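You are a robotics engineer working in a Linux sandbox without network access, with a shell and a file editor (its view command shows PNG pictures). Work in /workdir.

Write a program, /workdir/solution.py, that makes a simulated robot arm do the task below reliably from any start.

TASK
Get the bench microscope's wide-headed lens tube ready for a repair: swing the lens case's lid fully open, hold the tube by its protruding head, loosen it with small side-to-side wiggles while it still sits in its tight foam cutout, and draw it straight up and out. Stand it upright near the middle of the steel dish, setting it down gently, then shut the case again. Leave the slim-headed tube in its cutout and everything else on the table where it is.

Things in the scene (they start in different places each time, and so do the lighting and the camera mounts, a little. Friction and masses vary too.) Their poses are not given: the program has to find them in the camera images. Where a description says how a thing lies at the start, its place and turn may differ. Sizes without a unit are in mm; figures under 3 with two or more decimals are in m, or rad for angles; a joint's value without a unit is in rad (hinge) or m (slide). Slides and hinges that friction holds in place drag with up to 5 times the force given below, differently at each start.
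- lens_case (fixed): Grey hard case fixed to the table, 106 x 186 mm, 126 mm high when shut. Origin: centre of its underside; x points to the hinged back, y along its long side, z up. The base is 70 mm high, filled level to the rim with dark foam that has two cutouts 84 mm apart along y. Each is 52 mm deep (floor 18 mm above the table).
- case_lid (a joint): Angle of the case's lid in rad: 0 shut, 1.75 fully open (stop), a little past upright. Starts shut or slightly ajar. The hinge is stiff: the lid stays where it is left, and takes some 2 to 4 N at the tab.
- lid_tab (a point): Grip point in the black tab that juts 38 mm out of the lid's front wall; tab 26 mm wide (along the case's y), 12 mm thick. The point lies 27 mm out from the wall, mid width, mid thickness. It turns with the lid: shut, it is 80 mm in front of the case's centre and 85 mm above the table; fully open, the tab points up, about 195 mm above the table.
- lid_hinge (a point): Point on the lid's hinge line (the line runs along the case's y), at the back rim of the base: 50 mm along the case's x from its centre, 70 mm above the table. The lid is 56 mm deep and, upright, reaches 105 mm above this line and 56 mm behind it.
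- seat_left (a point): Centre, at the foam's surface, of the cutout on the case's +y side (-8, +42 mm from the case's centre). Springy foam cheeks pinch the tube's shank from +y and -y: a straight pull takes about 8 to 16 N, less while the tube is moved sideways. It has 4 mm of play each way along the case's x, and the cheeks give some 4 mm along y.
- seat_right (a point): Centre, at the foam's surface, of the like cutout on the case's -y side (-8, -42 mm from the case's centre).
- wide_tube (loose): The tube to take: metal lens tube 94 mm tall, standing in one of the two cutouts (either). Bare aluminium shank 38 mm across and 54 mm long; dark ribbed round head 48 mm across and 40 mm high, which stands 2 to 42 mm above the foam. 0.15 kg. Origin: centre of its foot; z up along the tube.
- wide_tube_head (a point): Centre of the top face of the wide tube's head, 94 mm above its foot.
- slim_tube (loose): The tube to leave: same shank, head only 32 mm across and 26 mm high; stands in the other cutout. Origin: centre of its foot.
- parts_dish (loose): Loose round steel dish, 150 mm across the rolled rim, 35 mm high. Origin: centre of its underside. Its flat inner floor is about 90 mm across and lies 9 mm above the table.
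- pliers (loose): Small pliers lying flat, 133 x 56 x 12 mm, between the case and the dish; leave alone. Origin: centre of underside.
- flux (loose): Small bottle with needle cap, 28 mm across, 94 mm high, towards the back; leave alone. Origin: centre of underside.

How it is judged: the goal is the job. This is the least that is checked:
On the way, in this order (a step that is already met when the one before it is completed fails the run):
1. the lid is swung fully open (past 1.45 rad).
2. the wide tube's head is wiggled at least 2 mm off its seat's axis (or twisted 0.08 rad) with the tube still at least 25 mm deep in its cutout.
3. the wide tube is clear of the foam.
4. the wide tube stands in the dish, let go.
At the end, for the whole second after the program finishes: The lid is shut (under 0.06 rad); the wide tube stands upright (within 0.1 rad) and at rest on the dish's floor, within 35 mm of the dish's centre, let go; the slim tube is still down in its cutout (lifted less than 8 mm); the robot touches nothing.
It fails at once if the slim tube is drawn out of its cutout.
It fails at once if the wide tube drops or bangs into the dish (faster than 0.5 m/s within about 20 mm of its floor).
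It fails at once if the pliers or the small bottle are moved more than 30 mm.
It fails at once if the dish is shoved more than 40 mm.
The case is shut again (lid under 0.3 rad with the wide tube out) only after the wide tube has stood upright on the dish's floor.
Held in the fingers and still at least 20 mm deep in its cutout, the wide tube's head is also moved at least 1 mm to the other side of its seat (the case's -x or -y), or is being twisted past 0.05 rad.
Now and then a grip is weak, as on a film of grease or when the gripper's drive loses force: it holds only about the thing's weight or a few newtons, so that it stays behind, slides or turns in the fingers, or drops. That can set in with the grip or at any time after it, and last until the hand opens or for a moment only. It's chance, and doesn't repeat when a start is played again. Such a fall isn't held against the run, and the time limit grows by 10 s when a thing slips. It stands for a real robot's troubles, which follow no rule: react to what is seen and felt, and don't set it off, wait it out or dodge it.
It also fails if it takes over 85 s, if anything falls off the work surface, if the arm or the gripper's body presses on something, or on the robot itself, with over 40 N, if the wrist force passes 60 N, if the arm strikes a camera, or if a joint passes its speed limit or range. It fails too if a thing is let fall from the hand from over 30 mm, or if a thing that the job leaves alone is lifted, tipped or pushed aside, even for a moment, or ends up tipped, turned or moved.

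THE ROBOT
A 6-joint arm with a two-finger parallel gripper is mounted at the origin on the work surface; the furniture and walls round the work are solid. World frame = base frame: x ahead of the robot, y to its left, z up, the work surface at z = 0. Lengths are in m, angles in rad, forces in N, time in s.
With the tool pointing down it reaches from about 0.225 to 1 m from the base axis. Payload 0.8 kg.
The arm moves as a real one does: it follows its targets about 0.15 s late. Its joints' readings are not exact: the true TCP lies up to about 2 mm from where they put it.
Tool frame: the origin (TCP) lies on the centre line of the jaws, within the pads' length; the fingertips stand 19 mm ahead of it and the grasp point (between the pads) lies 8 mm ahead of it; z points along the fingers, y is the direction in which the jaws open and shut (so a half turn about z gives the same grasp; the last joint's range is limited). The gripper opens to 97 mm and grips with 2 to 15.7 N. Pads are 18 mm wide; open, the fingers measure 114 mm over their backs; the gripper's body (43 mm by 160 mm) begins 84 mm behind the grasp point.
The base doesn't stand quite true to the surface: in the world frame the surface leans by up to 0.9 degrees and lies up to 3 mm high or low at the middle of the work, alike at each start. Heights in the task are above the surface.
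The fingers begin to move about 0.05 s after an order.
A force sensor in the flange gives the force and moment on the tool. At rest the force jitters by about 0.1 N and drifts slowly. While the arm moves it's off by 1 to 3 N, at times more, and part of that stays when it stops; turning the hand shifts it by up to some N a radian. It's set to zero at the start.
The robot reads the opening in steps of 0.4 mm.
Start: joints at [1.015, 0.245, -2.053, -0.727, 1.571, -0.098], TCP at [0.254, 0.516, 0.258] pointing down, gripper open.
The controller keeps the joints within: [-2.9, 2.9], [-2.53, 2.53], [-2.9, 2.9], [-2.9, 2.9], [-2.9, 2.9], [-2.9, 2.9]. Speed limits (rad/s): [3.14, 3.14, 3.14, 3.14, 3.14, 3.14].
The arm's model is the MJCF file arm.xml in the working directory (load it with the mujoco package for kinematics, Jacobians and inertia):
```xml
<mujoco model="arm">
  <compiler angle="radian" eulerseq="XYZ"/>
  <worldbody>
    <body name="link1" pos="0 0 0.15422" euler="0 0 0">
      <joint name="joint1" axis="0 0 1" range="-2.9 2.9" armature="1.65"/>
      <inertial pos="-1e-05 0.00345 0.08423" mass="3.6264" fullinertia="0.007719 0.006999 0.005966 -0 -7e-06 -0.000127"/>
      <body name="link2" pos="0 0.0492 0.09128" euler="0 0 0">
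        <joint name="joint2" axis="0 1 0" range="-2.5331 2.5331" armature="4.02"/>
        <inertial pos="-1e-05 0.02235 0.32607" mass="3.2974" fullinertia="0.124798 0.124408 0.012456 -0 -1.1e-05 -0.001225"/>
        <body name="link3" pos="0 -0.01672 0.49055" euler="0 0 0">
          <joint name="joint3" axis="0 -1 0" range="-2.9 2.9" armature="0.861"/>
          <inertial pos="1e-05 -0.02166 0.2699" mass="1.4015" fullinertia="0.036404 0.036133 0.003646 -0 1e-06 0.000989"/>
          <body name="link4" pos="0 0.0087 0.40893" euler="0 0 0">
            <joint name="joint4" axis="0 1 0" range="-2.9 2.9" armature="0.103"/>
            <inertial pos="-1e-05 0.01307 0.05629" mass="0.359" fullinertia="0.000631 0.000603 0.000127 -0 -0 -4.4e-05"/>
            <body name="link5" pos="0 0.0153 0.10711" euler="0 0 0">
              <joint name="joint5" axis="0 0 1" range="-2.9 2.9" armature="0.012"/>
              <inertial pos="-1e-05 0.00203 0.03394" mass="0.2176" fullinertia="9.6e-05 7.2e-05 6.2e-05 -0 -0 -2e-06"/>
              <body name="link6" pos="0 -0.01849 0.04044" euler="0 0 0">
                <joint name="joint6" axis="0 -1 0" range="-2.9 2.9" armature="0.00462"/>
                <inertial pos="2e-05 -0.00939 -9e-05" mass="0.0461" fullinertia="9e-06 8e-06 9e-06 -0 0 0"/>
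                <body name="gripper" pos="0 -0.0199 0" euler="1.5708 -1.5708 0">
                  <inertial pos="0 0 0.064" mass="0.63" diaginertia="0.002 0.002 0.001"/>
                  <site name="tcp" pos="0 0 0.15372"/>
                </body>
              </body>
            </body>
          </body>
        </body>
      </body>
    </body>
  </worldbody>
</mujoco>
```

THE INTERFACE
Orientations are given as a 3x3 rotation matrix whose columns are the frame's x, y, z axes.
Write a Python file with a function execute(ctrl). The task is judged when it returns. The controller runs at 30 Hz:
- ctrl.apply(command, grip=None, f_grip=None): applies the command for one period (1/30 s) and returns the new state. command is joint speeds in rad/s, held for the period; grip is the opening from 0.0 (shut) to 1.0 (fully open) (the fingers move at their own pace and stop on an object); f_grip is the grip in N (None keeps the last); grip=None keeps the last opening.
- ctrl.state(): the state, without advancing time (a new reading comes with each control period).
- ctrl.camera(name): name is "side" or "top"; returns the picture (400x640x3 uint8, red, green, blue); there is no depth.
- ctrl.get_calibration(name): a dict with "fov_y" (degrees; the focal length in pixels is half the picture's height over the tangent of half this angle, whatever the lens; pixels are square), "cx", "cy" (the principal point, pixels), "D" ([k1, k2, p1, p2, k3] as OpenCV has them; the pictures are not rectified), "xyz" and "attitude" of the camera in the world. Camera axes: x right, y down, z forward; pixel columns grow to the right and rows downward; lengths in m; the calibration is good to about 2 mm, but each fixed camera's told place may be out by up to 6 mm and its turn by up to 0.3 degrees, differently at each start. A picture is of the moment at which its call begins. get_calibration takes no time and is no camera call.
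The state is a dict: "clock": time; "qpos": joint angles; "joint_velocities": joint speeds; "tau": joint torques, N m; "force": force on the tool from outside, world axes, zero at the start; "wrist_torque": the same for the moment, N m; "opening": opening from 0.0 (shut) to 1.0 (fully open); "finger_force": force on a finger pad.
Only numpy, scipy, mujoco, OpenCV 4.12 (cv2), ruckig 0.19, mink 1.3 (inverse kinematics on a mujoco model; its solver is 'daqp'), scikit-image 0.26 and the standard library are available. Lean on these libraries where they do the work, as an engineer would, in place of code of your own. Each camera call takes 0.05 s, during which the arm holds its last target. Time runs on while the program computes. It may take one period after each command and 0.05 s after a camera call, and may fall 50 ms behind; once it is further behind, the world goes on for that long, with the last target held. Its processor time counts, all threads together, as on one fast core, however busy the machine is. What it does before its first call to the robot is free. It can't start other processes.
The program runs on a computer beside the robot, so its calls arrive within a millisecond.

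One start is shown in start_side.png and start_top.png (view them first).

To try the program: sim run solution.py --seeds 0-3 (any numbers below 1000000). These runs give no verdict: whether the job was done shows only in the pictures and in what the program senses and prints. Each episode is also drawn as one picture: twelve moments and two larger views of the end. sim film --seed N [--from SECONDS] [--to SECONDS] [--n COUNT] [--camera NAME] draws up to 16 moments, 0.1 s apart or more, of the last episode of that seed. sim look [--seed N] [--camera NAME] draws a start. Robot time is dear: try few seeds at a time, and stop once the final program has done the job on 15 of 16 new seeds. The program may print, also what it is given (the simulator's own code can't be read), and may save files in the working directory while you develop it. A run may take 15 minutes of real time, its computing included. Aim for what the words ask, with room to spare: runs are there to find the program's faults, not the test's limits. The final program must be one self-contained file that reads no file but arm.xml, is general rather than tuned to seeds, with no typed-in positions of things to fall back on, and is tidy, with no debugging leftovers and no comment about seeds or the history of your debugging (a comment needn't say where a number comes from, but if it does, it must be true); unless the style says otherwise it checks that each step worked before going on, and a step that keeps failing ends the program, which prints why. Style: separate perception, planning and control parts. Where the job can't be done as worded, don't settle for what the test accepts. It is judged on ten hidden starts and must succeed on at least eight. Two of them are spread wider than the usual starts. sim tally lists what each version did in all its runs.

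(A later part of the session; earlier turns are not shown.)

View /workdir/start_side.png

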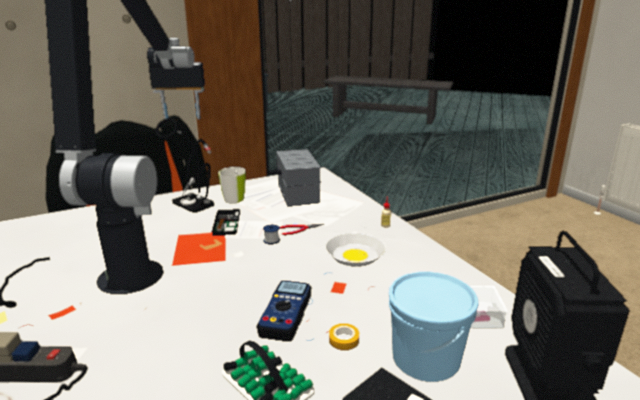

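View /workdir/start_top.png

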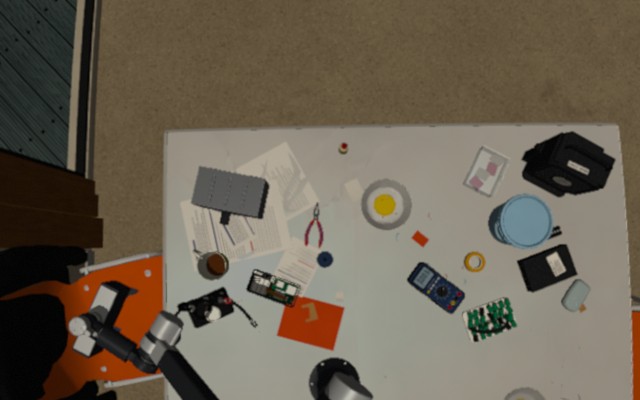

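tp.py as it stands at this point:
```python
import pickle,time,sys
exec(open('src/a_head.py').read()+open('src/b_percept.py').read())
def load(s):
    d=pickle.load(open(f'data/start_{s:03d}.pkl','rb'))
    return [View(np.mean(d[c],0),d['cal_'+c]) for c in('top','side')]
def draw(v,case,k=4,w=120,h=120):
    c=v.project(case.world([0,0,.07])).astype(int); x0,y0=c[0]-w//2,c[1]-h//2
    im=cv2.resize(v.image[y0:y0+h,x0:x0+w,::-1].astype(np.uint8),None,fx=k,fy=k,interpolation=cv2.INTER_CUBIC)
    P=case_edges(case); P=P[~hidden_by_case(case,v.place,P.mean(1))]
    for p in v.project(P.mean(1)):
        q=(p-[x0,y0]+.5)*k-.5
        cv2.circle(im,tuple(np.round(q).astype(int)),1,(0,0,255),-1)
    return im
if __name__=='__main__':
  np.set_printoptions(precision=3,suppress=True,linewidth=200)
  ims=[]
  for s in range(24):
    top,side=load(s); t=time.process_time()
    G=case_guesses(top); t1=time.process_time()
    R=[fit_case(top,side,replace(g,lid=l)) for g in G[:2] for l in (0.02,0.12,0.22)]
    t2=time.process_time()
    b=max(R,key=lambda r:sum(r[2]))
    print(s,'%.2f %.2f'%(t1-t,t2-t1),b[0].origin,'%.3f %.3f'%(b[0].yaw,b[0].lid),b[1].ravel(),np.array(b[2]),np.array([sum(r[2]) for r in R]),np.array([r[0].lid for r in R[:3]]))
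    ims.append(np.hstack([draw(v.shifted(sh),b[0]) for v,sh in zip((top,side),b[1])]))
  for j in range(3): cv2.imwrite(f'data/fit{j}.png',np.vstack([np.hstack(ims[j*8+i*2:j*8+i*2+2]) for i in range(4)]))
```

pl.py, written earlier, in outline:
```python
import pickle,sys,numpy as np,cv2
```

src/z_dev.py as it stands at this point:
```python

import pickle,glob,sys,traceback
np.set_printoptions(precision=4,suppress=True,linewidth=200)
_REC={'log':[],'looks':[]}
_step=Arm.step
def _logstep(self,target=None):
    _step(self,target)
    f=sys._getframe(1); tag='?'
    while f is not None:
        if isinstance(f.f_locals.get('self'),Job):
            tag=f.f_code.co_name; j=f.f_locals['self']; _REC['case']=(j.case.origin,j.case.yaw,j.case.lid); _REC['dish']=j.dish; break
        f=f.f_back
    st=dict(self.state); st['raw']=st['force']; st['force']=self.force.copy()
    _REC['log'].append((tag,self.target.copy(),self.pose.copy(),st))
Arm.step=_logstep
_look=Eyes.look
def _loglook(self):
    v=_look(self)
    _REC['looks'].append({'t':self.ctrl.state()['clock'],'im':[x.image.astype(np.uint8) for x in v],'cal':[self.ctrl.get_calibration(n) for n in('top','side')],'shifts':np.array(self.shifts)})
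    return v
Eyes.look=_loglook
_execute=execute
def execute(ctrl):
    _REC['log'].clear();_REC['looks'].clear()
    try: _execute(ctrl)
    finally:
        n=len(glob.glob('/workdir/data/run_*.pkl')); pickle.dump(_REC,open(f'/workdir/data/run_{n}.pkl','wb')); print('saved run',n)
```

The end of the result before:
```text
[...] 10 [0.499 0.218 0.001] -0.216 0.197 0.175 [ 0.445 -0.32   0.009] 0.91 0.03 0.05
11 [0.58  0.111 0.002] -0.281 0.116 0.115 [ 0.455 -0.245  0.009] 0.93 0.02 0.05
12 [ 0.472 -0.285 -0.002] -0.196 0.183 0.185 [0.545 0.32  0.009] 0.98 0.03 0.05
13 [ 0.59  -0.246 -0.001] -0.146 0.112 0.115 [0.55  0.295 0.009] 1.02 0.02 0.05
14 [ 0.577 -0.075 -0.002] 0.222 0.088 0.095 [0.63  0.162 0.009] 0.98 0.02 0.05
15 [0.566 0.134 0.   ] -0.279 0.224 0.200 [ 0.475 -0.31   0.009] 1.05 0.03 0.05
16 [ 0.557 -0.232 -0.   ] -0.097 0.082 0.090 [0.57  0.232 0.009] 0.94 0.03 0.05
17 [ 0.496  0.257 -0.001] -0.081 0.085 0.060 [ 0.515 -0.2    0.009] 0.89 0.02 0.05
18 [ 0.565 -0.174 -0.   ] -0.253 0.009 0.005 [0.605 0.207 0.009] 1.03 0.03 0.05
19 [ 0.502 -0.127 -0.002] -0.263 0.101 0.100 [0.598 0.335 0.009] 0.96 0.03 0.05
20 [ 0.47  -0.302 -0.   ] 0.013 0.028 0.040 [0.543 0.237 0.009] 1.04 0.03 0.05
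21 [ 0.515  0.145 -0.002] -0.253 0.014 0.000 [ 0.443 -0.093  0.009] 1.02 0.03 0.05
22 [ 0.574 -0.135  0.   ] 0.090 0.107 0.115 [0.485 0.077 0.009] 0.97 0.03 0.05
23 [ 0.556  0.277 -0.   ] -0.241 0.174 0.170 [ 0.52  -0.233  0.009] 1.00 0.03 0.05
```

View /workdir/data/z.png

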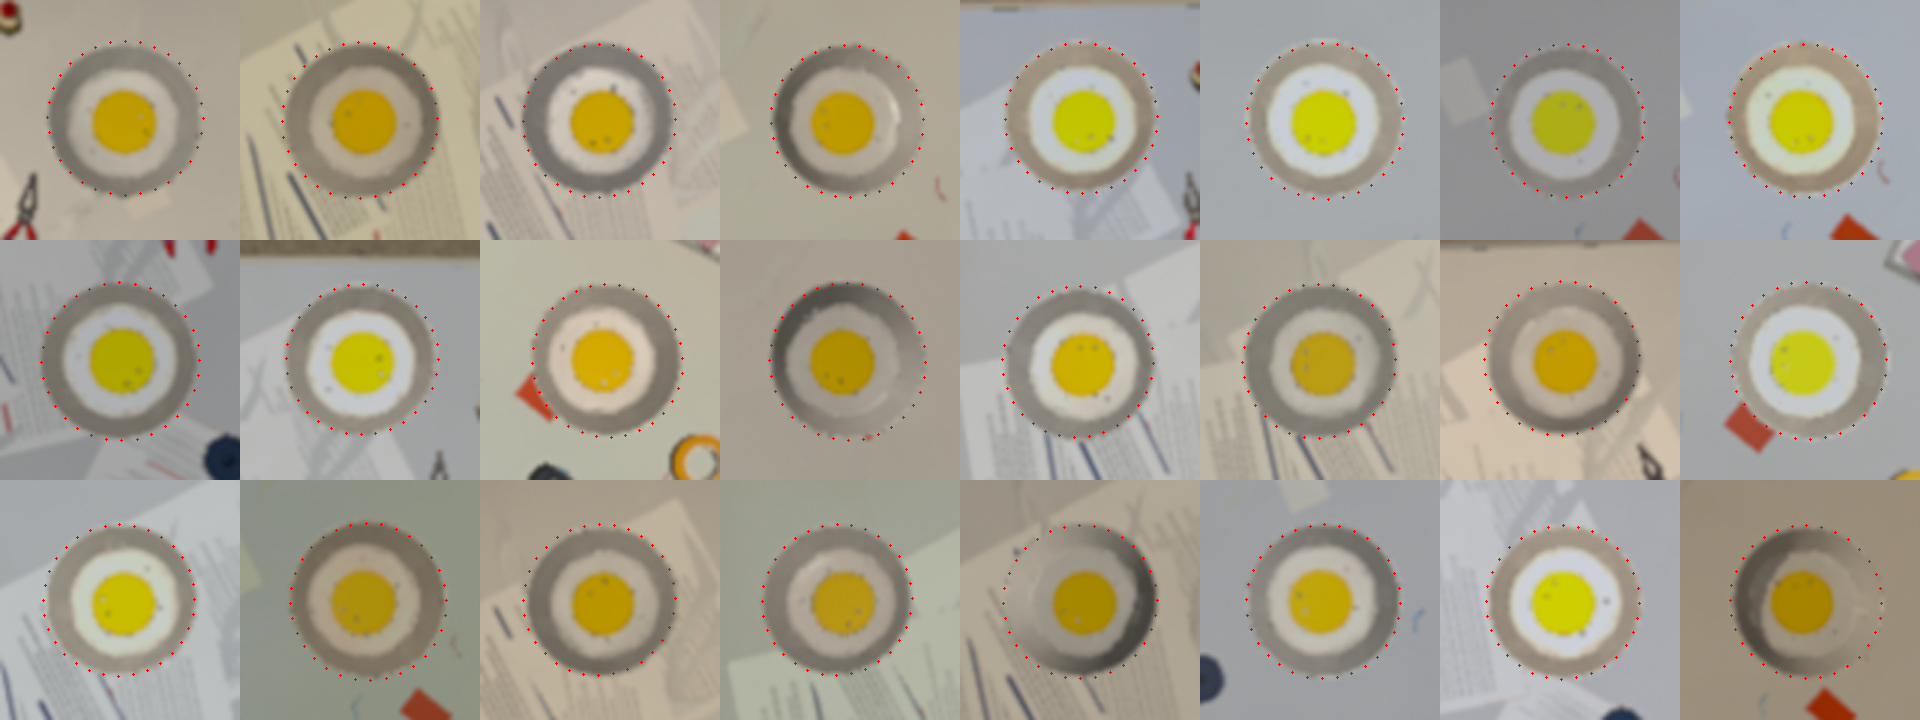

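```bash
cd /workdir; sim run dev.py --seeds 2-3; python pl.py data/run_0.pkl
```

View /workdir/data/plot.png

```text
seed 2: ran (52.13 s, 1.37 s of it while the program computed)
  peaks (forces smoothed over 0.04 s; joint_speed as a share of its limit): {'wrist_N': 16.59, 'joint_speed': 0.56}
  printed:
    Case(origin=array([0.6005, 0.2257, 0.0019]), yaw=np.float64(-0.252639168853614), lid=np.float64(0.15193986612830707)) [ 0.55  -0.195  0.009]
    correct [-0.0023 -0.      0.    ]
    correct [ 0.     -0.0049  0.    ]
    turn 1.792 1.788664655534634 -0.29365690731427296 2.825490373161058 [ 0.0016  0.0019 -0.0021]
     15.4 s  the lid is seen at 1.75 rad
    heads [(np.int64(68), 1, array([-0.0075,  0.0405,  0.112 ])), (np.int64(154), -1, array([-0.0061, -0.041 ,  0.112 ]))]
    True 0.04797160314830157 [-0.0107 -0.0414  0.088 ]
    contact [ 0.5439 -0.2008  0.0796 -0.2547  0.0039] 0.08199999999999999
    turn -0.078 -0.031080645381618047 4.379230385244071 12.553870804952798 [-0.0041  0.0003  0.0051]
     50.6 s  the lid is seen at 0.00 rad
    saved run 1
seed 3: ran (51.73 s, 1.36 s of it while the program computed)
  peaks (forces smoothed over 0.04 s; joint_speed as a share of its limit): {'wrist_N': 15.05, 'joint_speed': 0.55}
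  printed:
    Case(origin=array([ 0.5363, -0.1583, -0.001 ]), yaw=np.float64(0.04486606403016571), lid=np.float64(0.05573301382890033)) [0.575 0.2   0.009]
    correct [-0.0003  0.      0.    ]
    correct [0.    0.003 0.   ]
    turn 1.804 1.777187744673694 -1.0924346788672379 3.2095124147978353 [-0.0003 -0.001   0.0019]
     16.2 s  the lid is seen at 1.75 rad
    heads [(np.int64(161), 1, array([-0.008 ,  0.0404,  0.112 ])), (np.int64(87), -1, array([-0.0106, -0.0402,  0.112 ]))]
    True 0.04797160314830157 [-0.0092  0.0412  0.0886]
    contact [0.5723 0.2051 0.0804 0.0469 0.0025] 0.08199999999999999
    turn -0.03799999999999999 -0.0169595544823858 2.9470451061678635 11.879586159181747 [-0.0016  0.0001  0.0016]
     50.2 s  the lid is seen at 0.00 rad
    saved run 0
seed 2 drawn, picture: /workdir/pics/film_28_2.png
seed 3 drawn, picture: /workdir/pics/film_28_3.png
2 run
```

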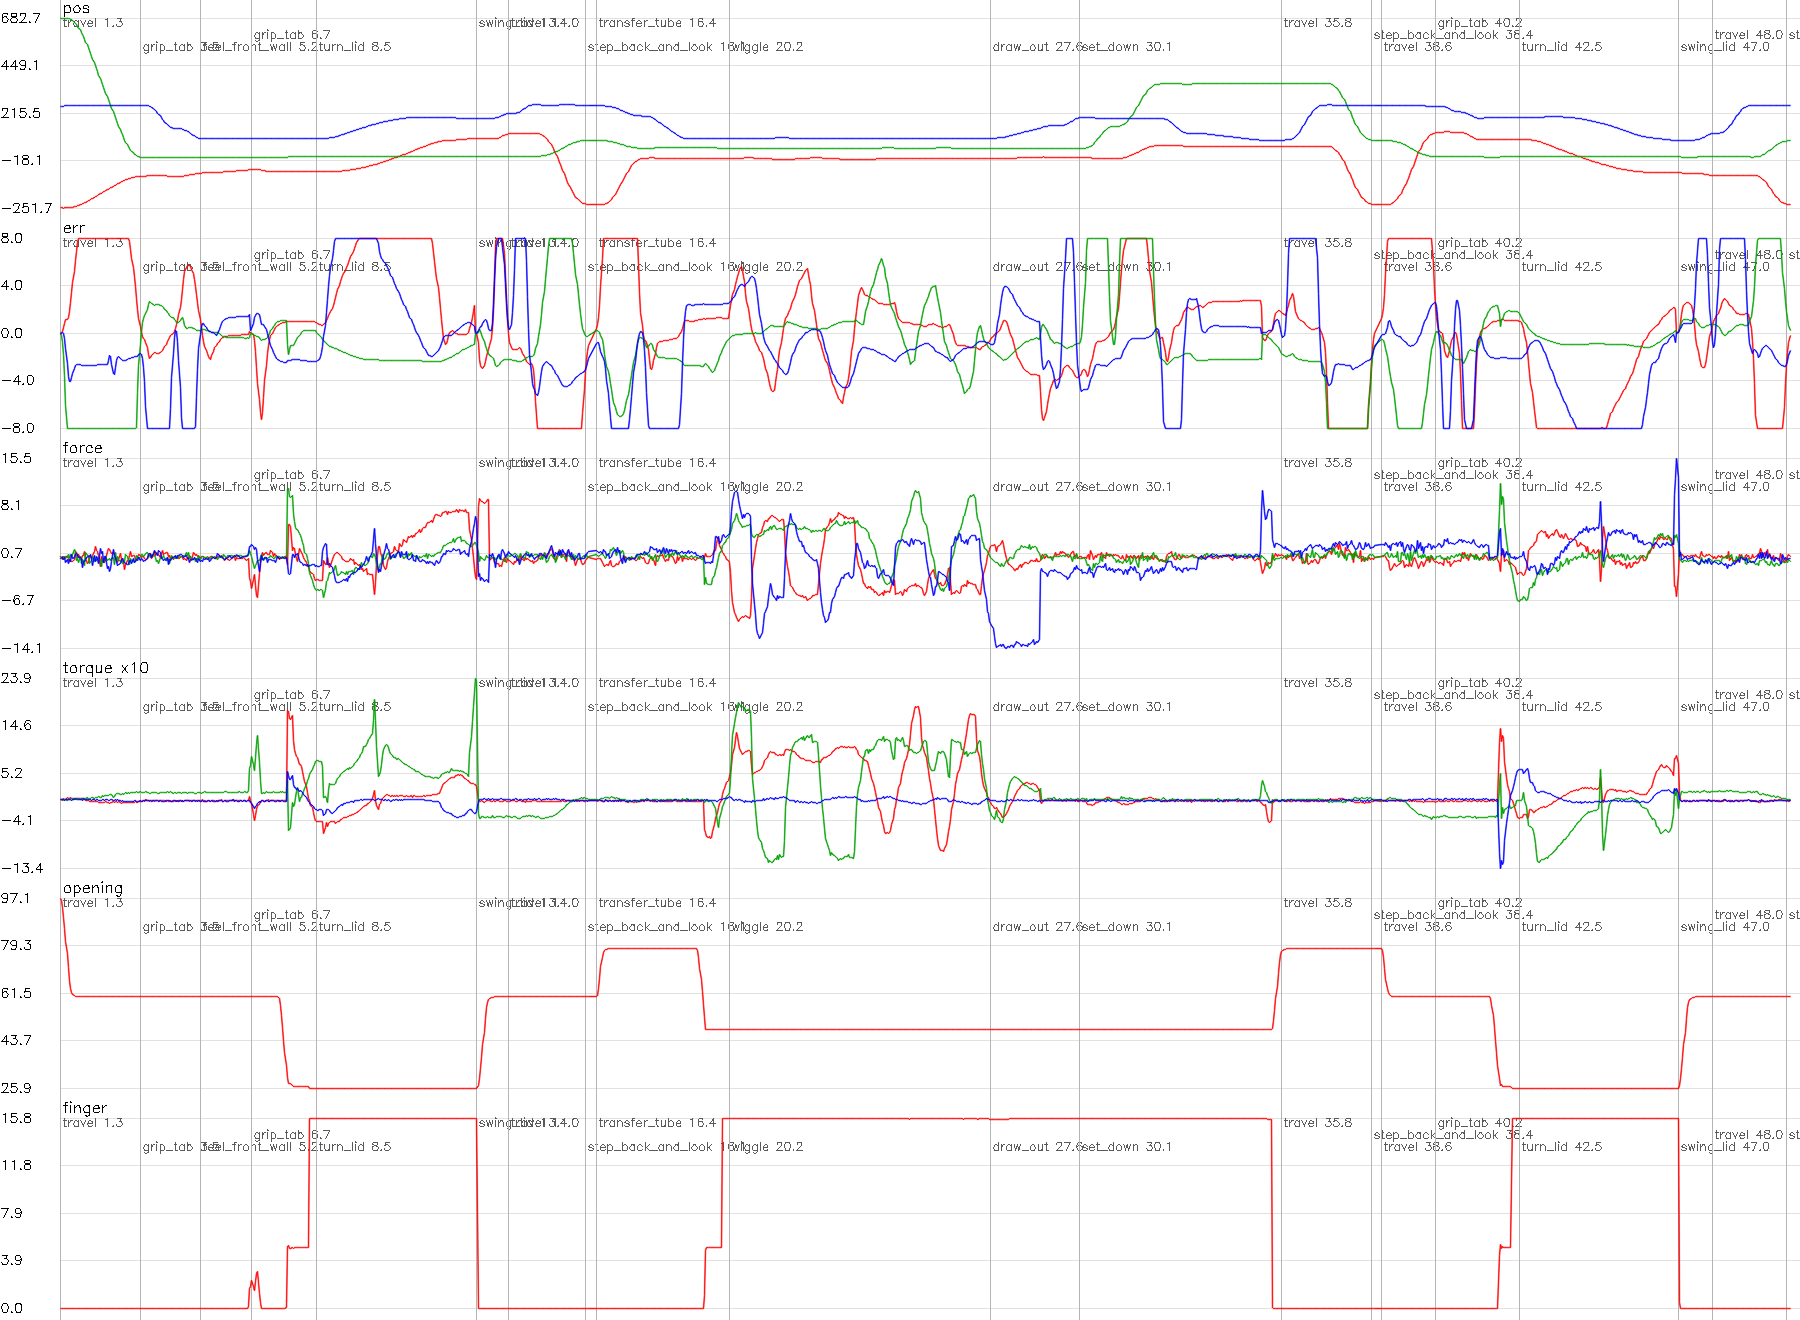

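```bash
cd /workdir; cat > t6.py <<'E'
from tp import *
exec(open('src/c_plan.py').read())
from pl import plot
np.set_printoptions(precision=3,suppress=True,linewidth=200)
for n in (1,0):
    S=pickle.load(open(f'data/run_{n}.pkl','rb'));L=S['log'];k=Kinematics();q=L[0][3]['qpos'];Q=[];H=[];h=np.zeros(6)
    for l in L:
        q2,_=k.inverse(l[1],q);h=np.clip(h+(q2-q)/.0008,-1,1);q=q2;Q.append(q);H.append(h)
    Q=np.array(Q)+np.array(H)*np.array([3.6, 4.8, 4.2, 2.4, 1.5, 1.8]) * 1e-3;g=lambda k:np.array([l[3][k] for l in L]);t=g('clock');tags=np.array([l[0] for l in L])
    m=k.config.model;d=mujoco.MjData(m);G=[]
    for q in g('qpos'):
        d.qpos[:]=q;mujoco.mj_forward(m,d);G.append(d.qfrc_bias.copy())
    T=g('tau')-np.array(G);V=g('joint_velocities')
    I=(T/np.array([1140,1800,700,250,150,80])-(Q-g('qpos')-.135*V))*1e3
    Rs=np.array([hand_axes(l[2]) for l in L]);free=(g('finger_force')==0)&(t>0)
    for sel in (free,free&(t<5.2)):
      A=(Rs-Rs[0])[sel].reshape(-1,3);F=g('raw')[sel].ravel();b=np.linalg.lstsq(A,F,rcond=None)[0];print('bias',b,np.std(A@b-F))
    A=(Rs-Rs[0])[free].reshape(-1,3);F=g('raw')[free].ravel();b=np.linalg.lstsq(A,F,rcond=None)[0]
    Fc=g('raw')-(Rs-Rs[0])@b
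    plot([('I',np.clip(I[:,:3],-12,12)),('E',np.clip((Q-g('qpos')-.135*V)[:,:3]*1e3,-15,15)),('raw',g('raw')),('f',Fc@rot_z(S['case'][1])),('ffree',Fc*free[:,None]),('ang',np.array([l[2][3:] for l in L]))],t,tags,'data/plot.png')
E
python t6.py
```

View /workdir/data/plot.png

View /workdir/pics/film_28_2.png

```text
bias [ 0.087  2.586 -1.221] 0.5363236257817257
bias [-1.796  5.113 14.527] 0.4879382012807455
bias [ 2.066  0.695 -0.19 ] 0.5486150954621367
bias [ 0.185  3.94  11.268] 0.5547712911106889
```

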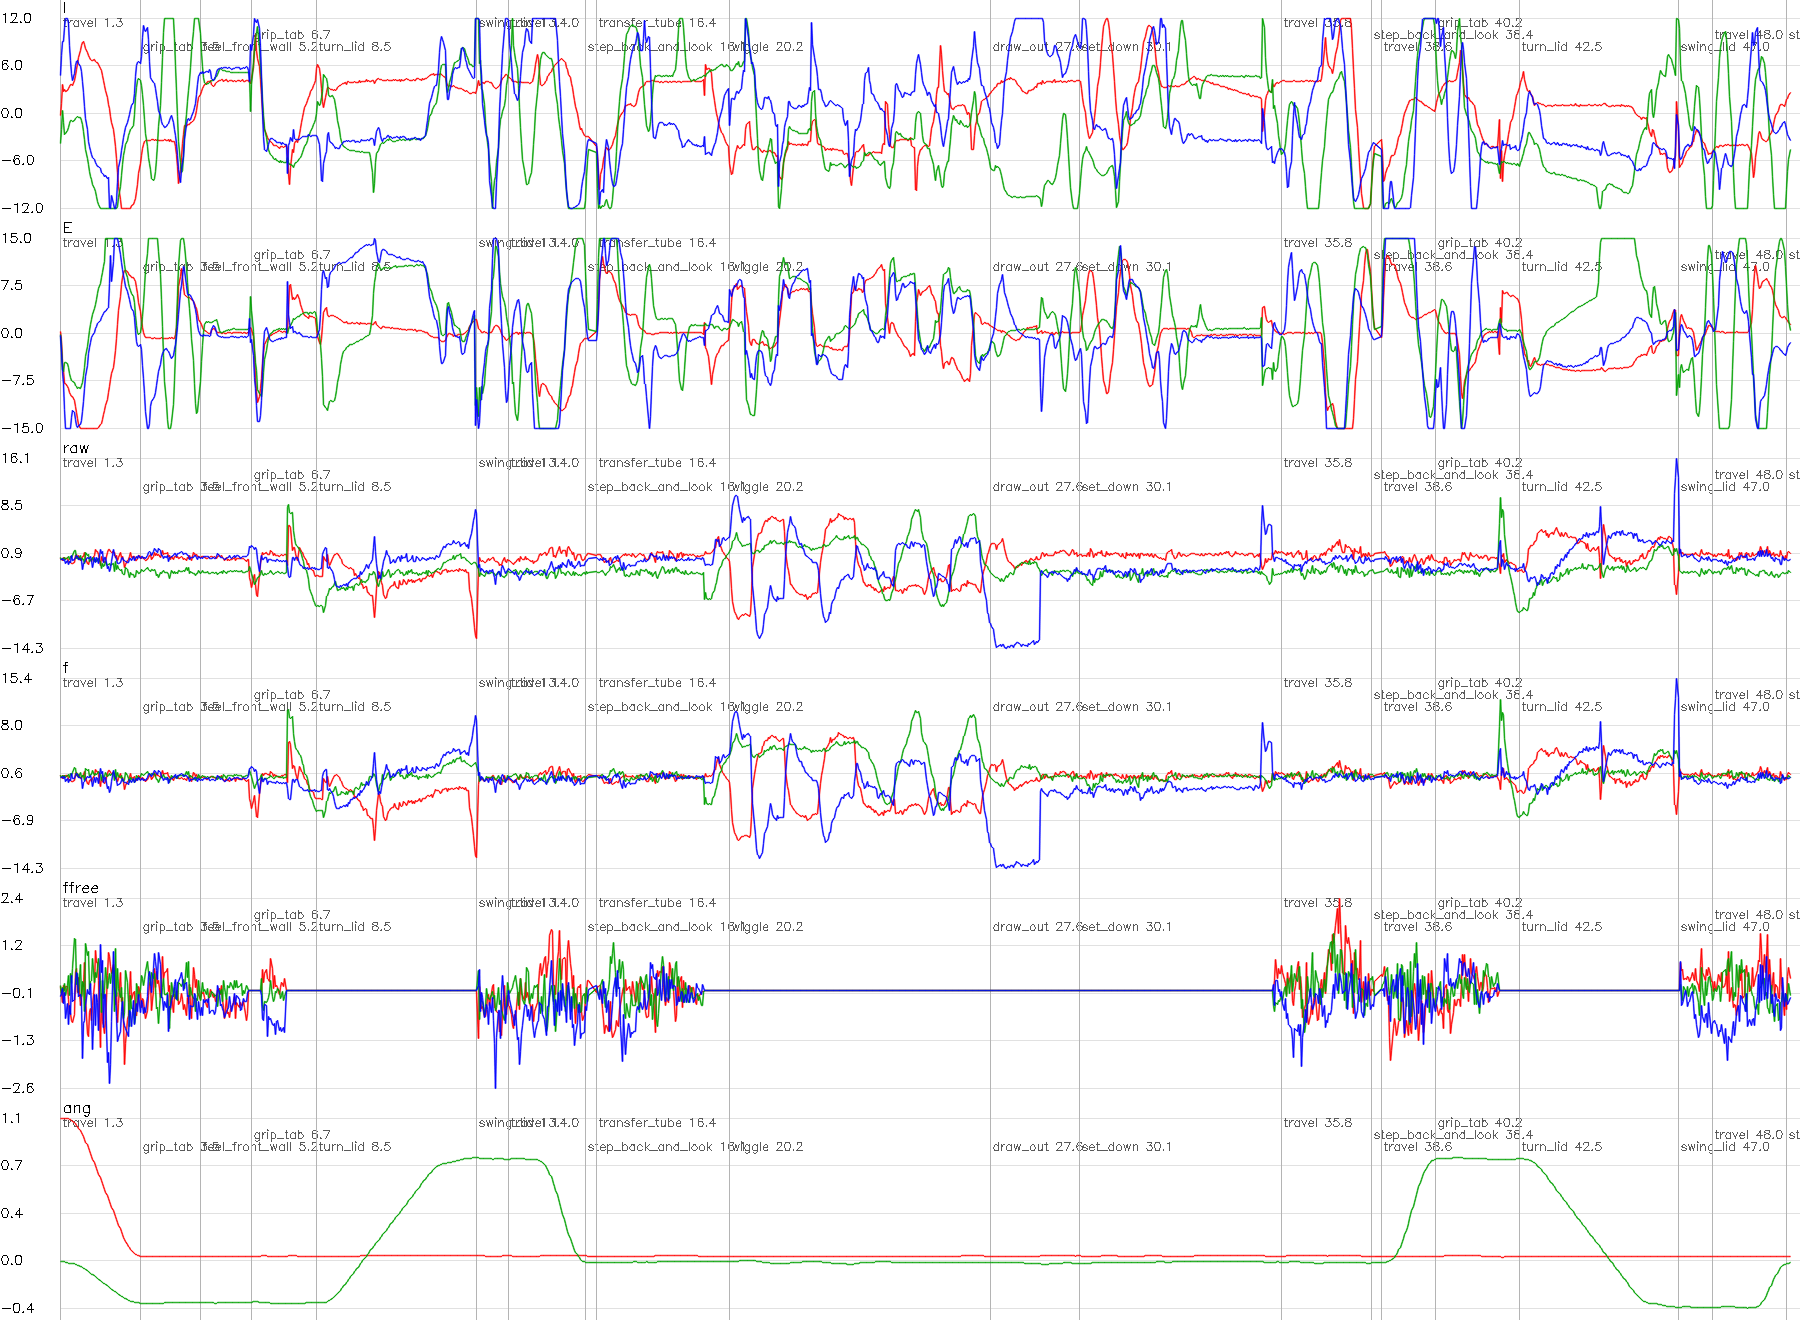

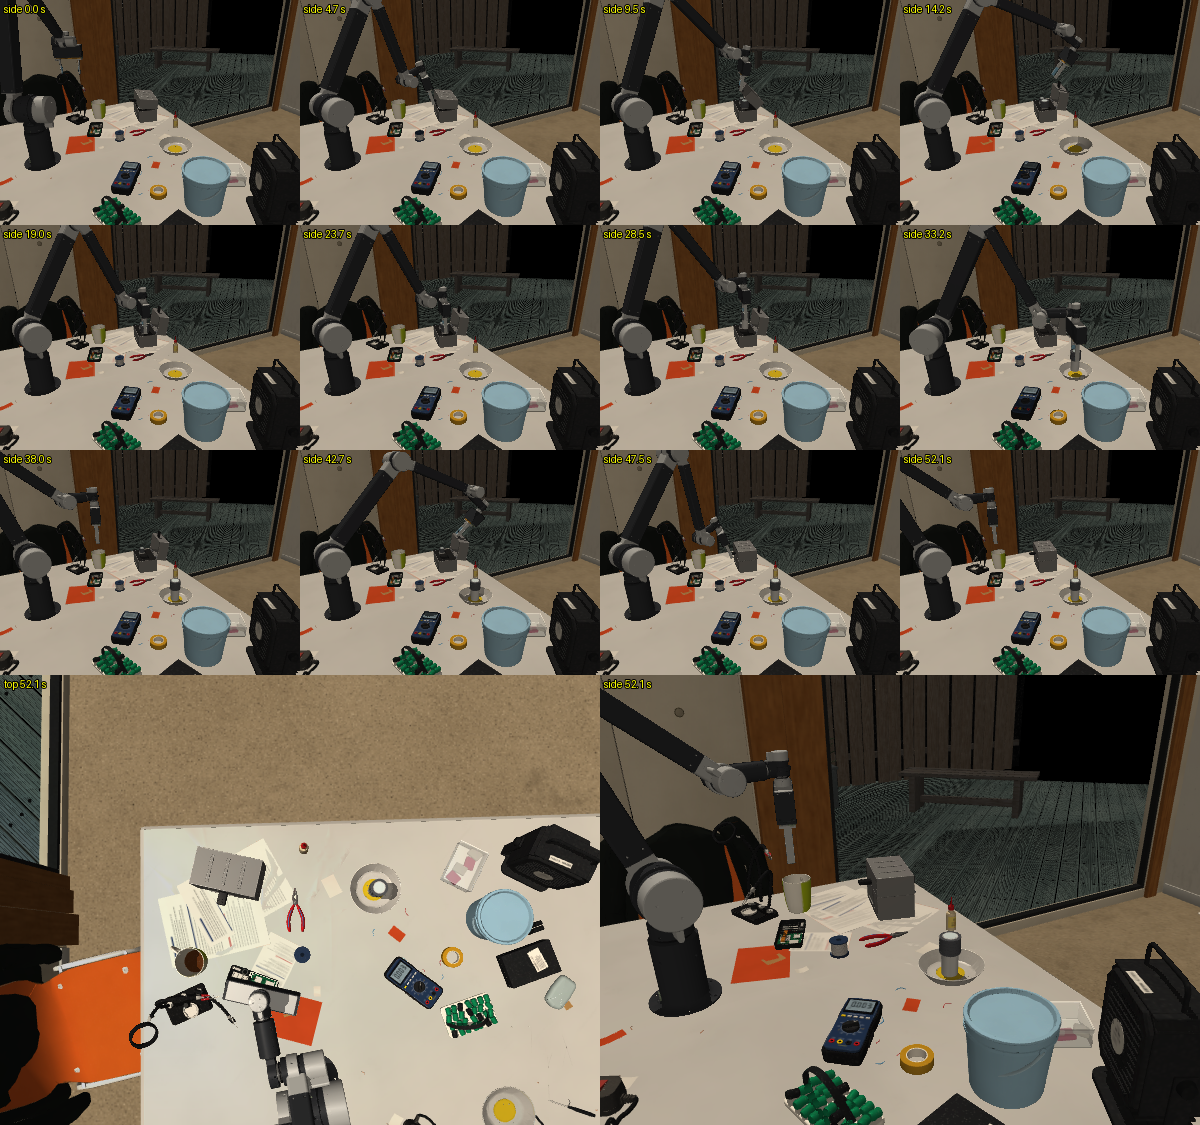

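```bash
cd /workdir; cat > pw.py <<'E'
import pickle,sys,numpy as np
from pl import plot
S=pickle.load(open(sys.argv[1],'rb')); L=S['log']
i=[k for k,l in enumerate(L) if l[0]=='wiggle']; i0=i[0]; L=L[i0-30:i[-1]+70]
o,yaw=S['case'][:2]; c,s=np.cos(yaw),np.sin(yaw); R=np.array([[c,-s,0],[s,c,0],[0,0,1]])
t=np.array([l[3]['clock'] for l in L]); T=np.array([l[1] for l in L]); P=np.array([l[2] for l in L]); g=lambda k:np.array([l[3][k] for l in L])
plot([('pos',np.clip((P-P[29])[:,:3]@R*1e3,-8,8)),('tgt',np.clip((T-P[29])[:,:3]@R*1e3,-10,10)),('ang',(P-P[29])[:,3:]*1e3),('force',g('force')@R),('open',np.clip(g('opening')*97,44,52))],t,[l[0] for l in L],'data/plot.png',H=260)
E
python pw.py data/run_1.pkl
```

View /workdir/data/plot.png

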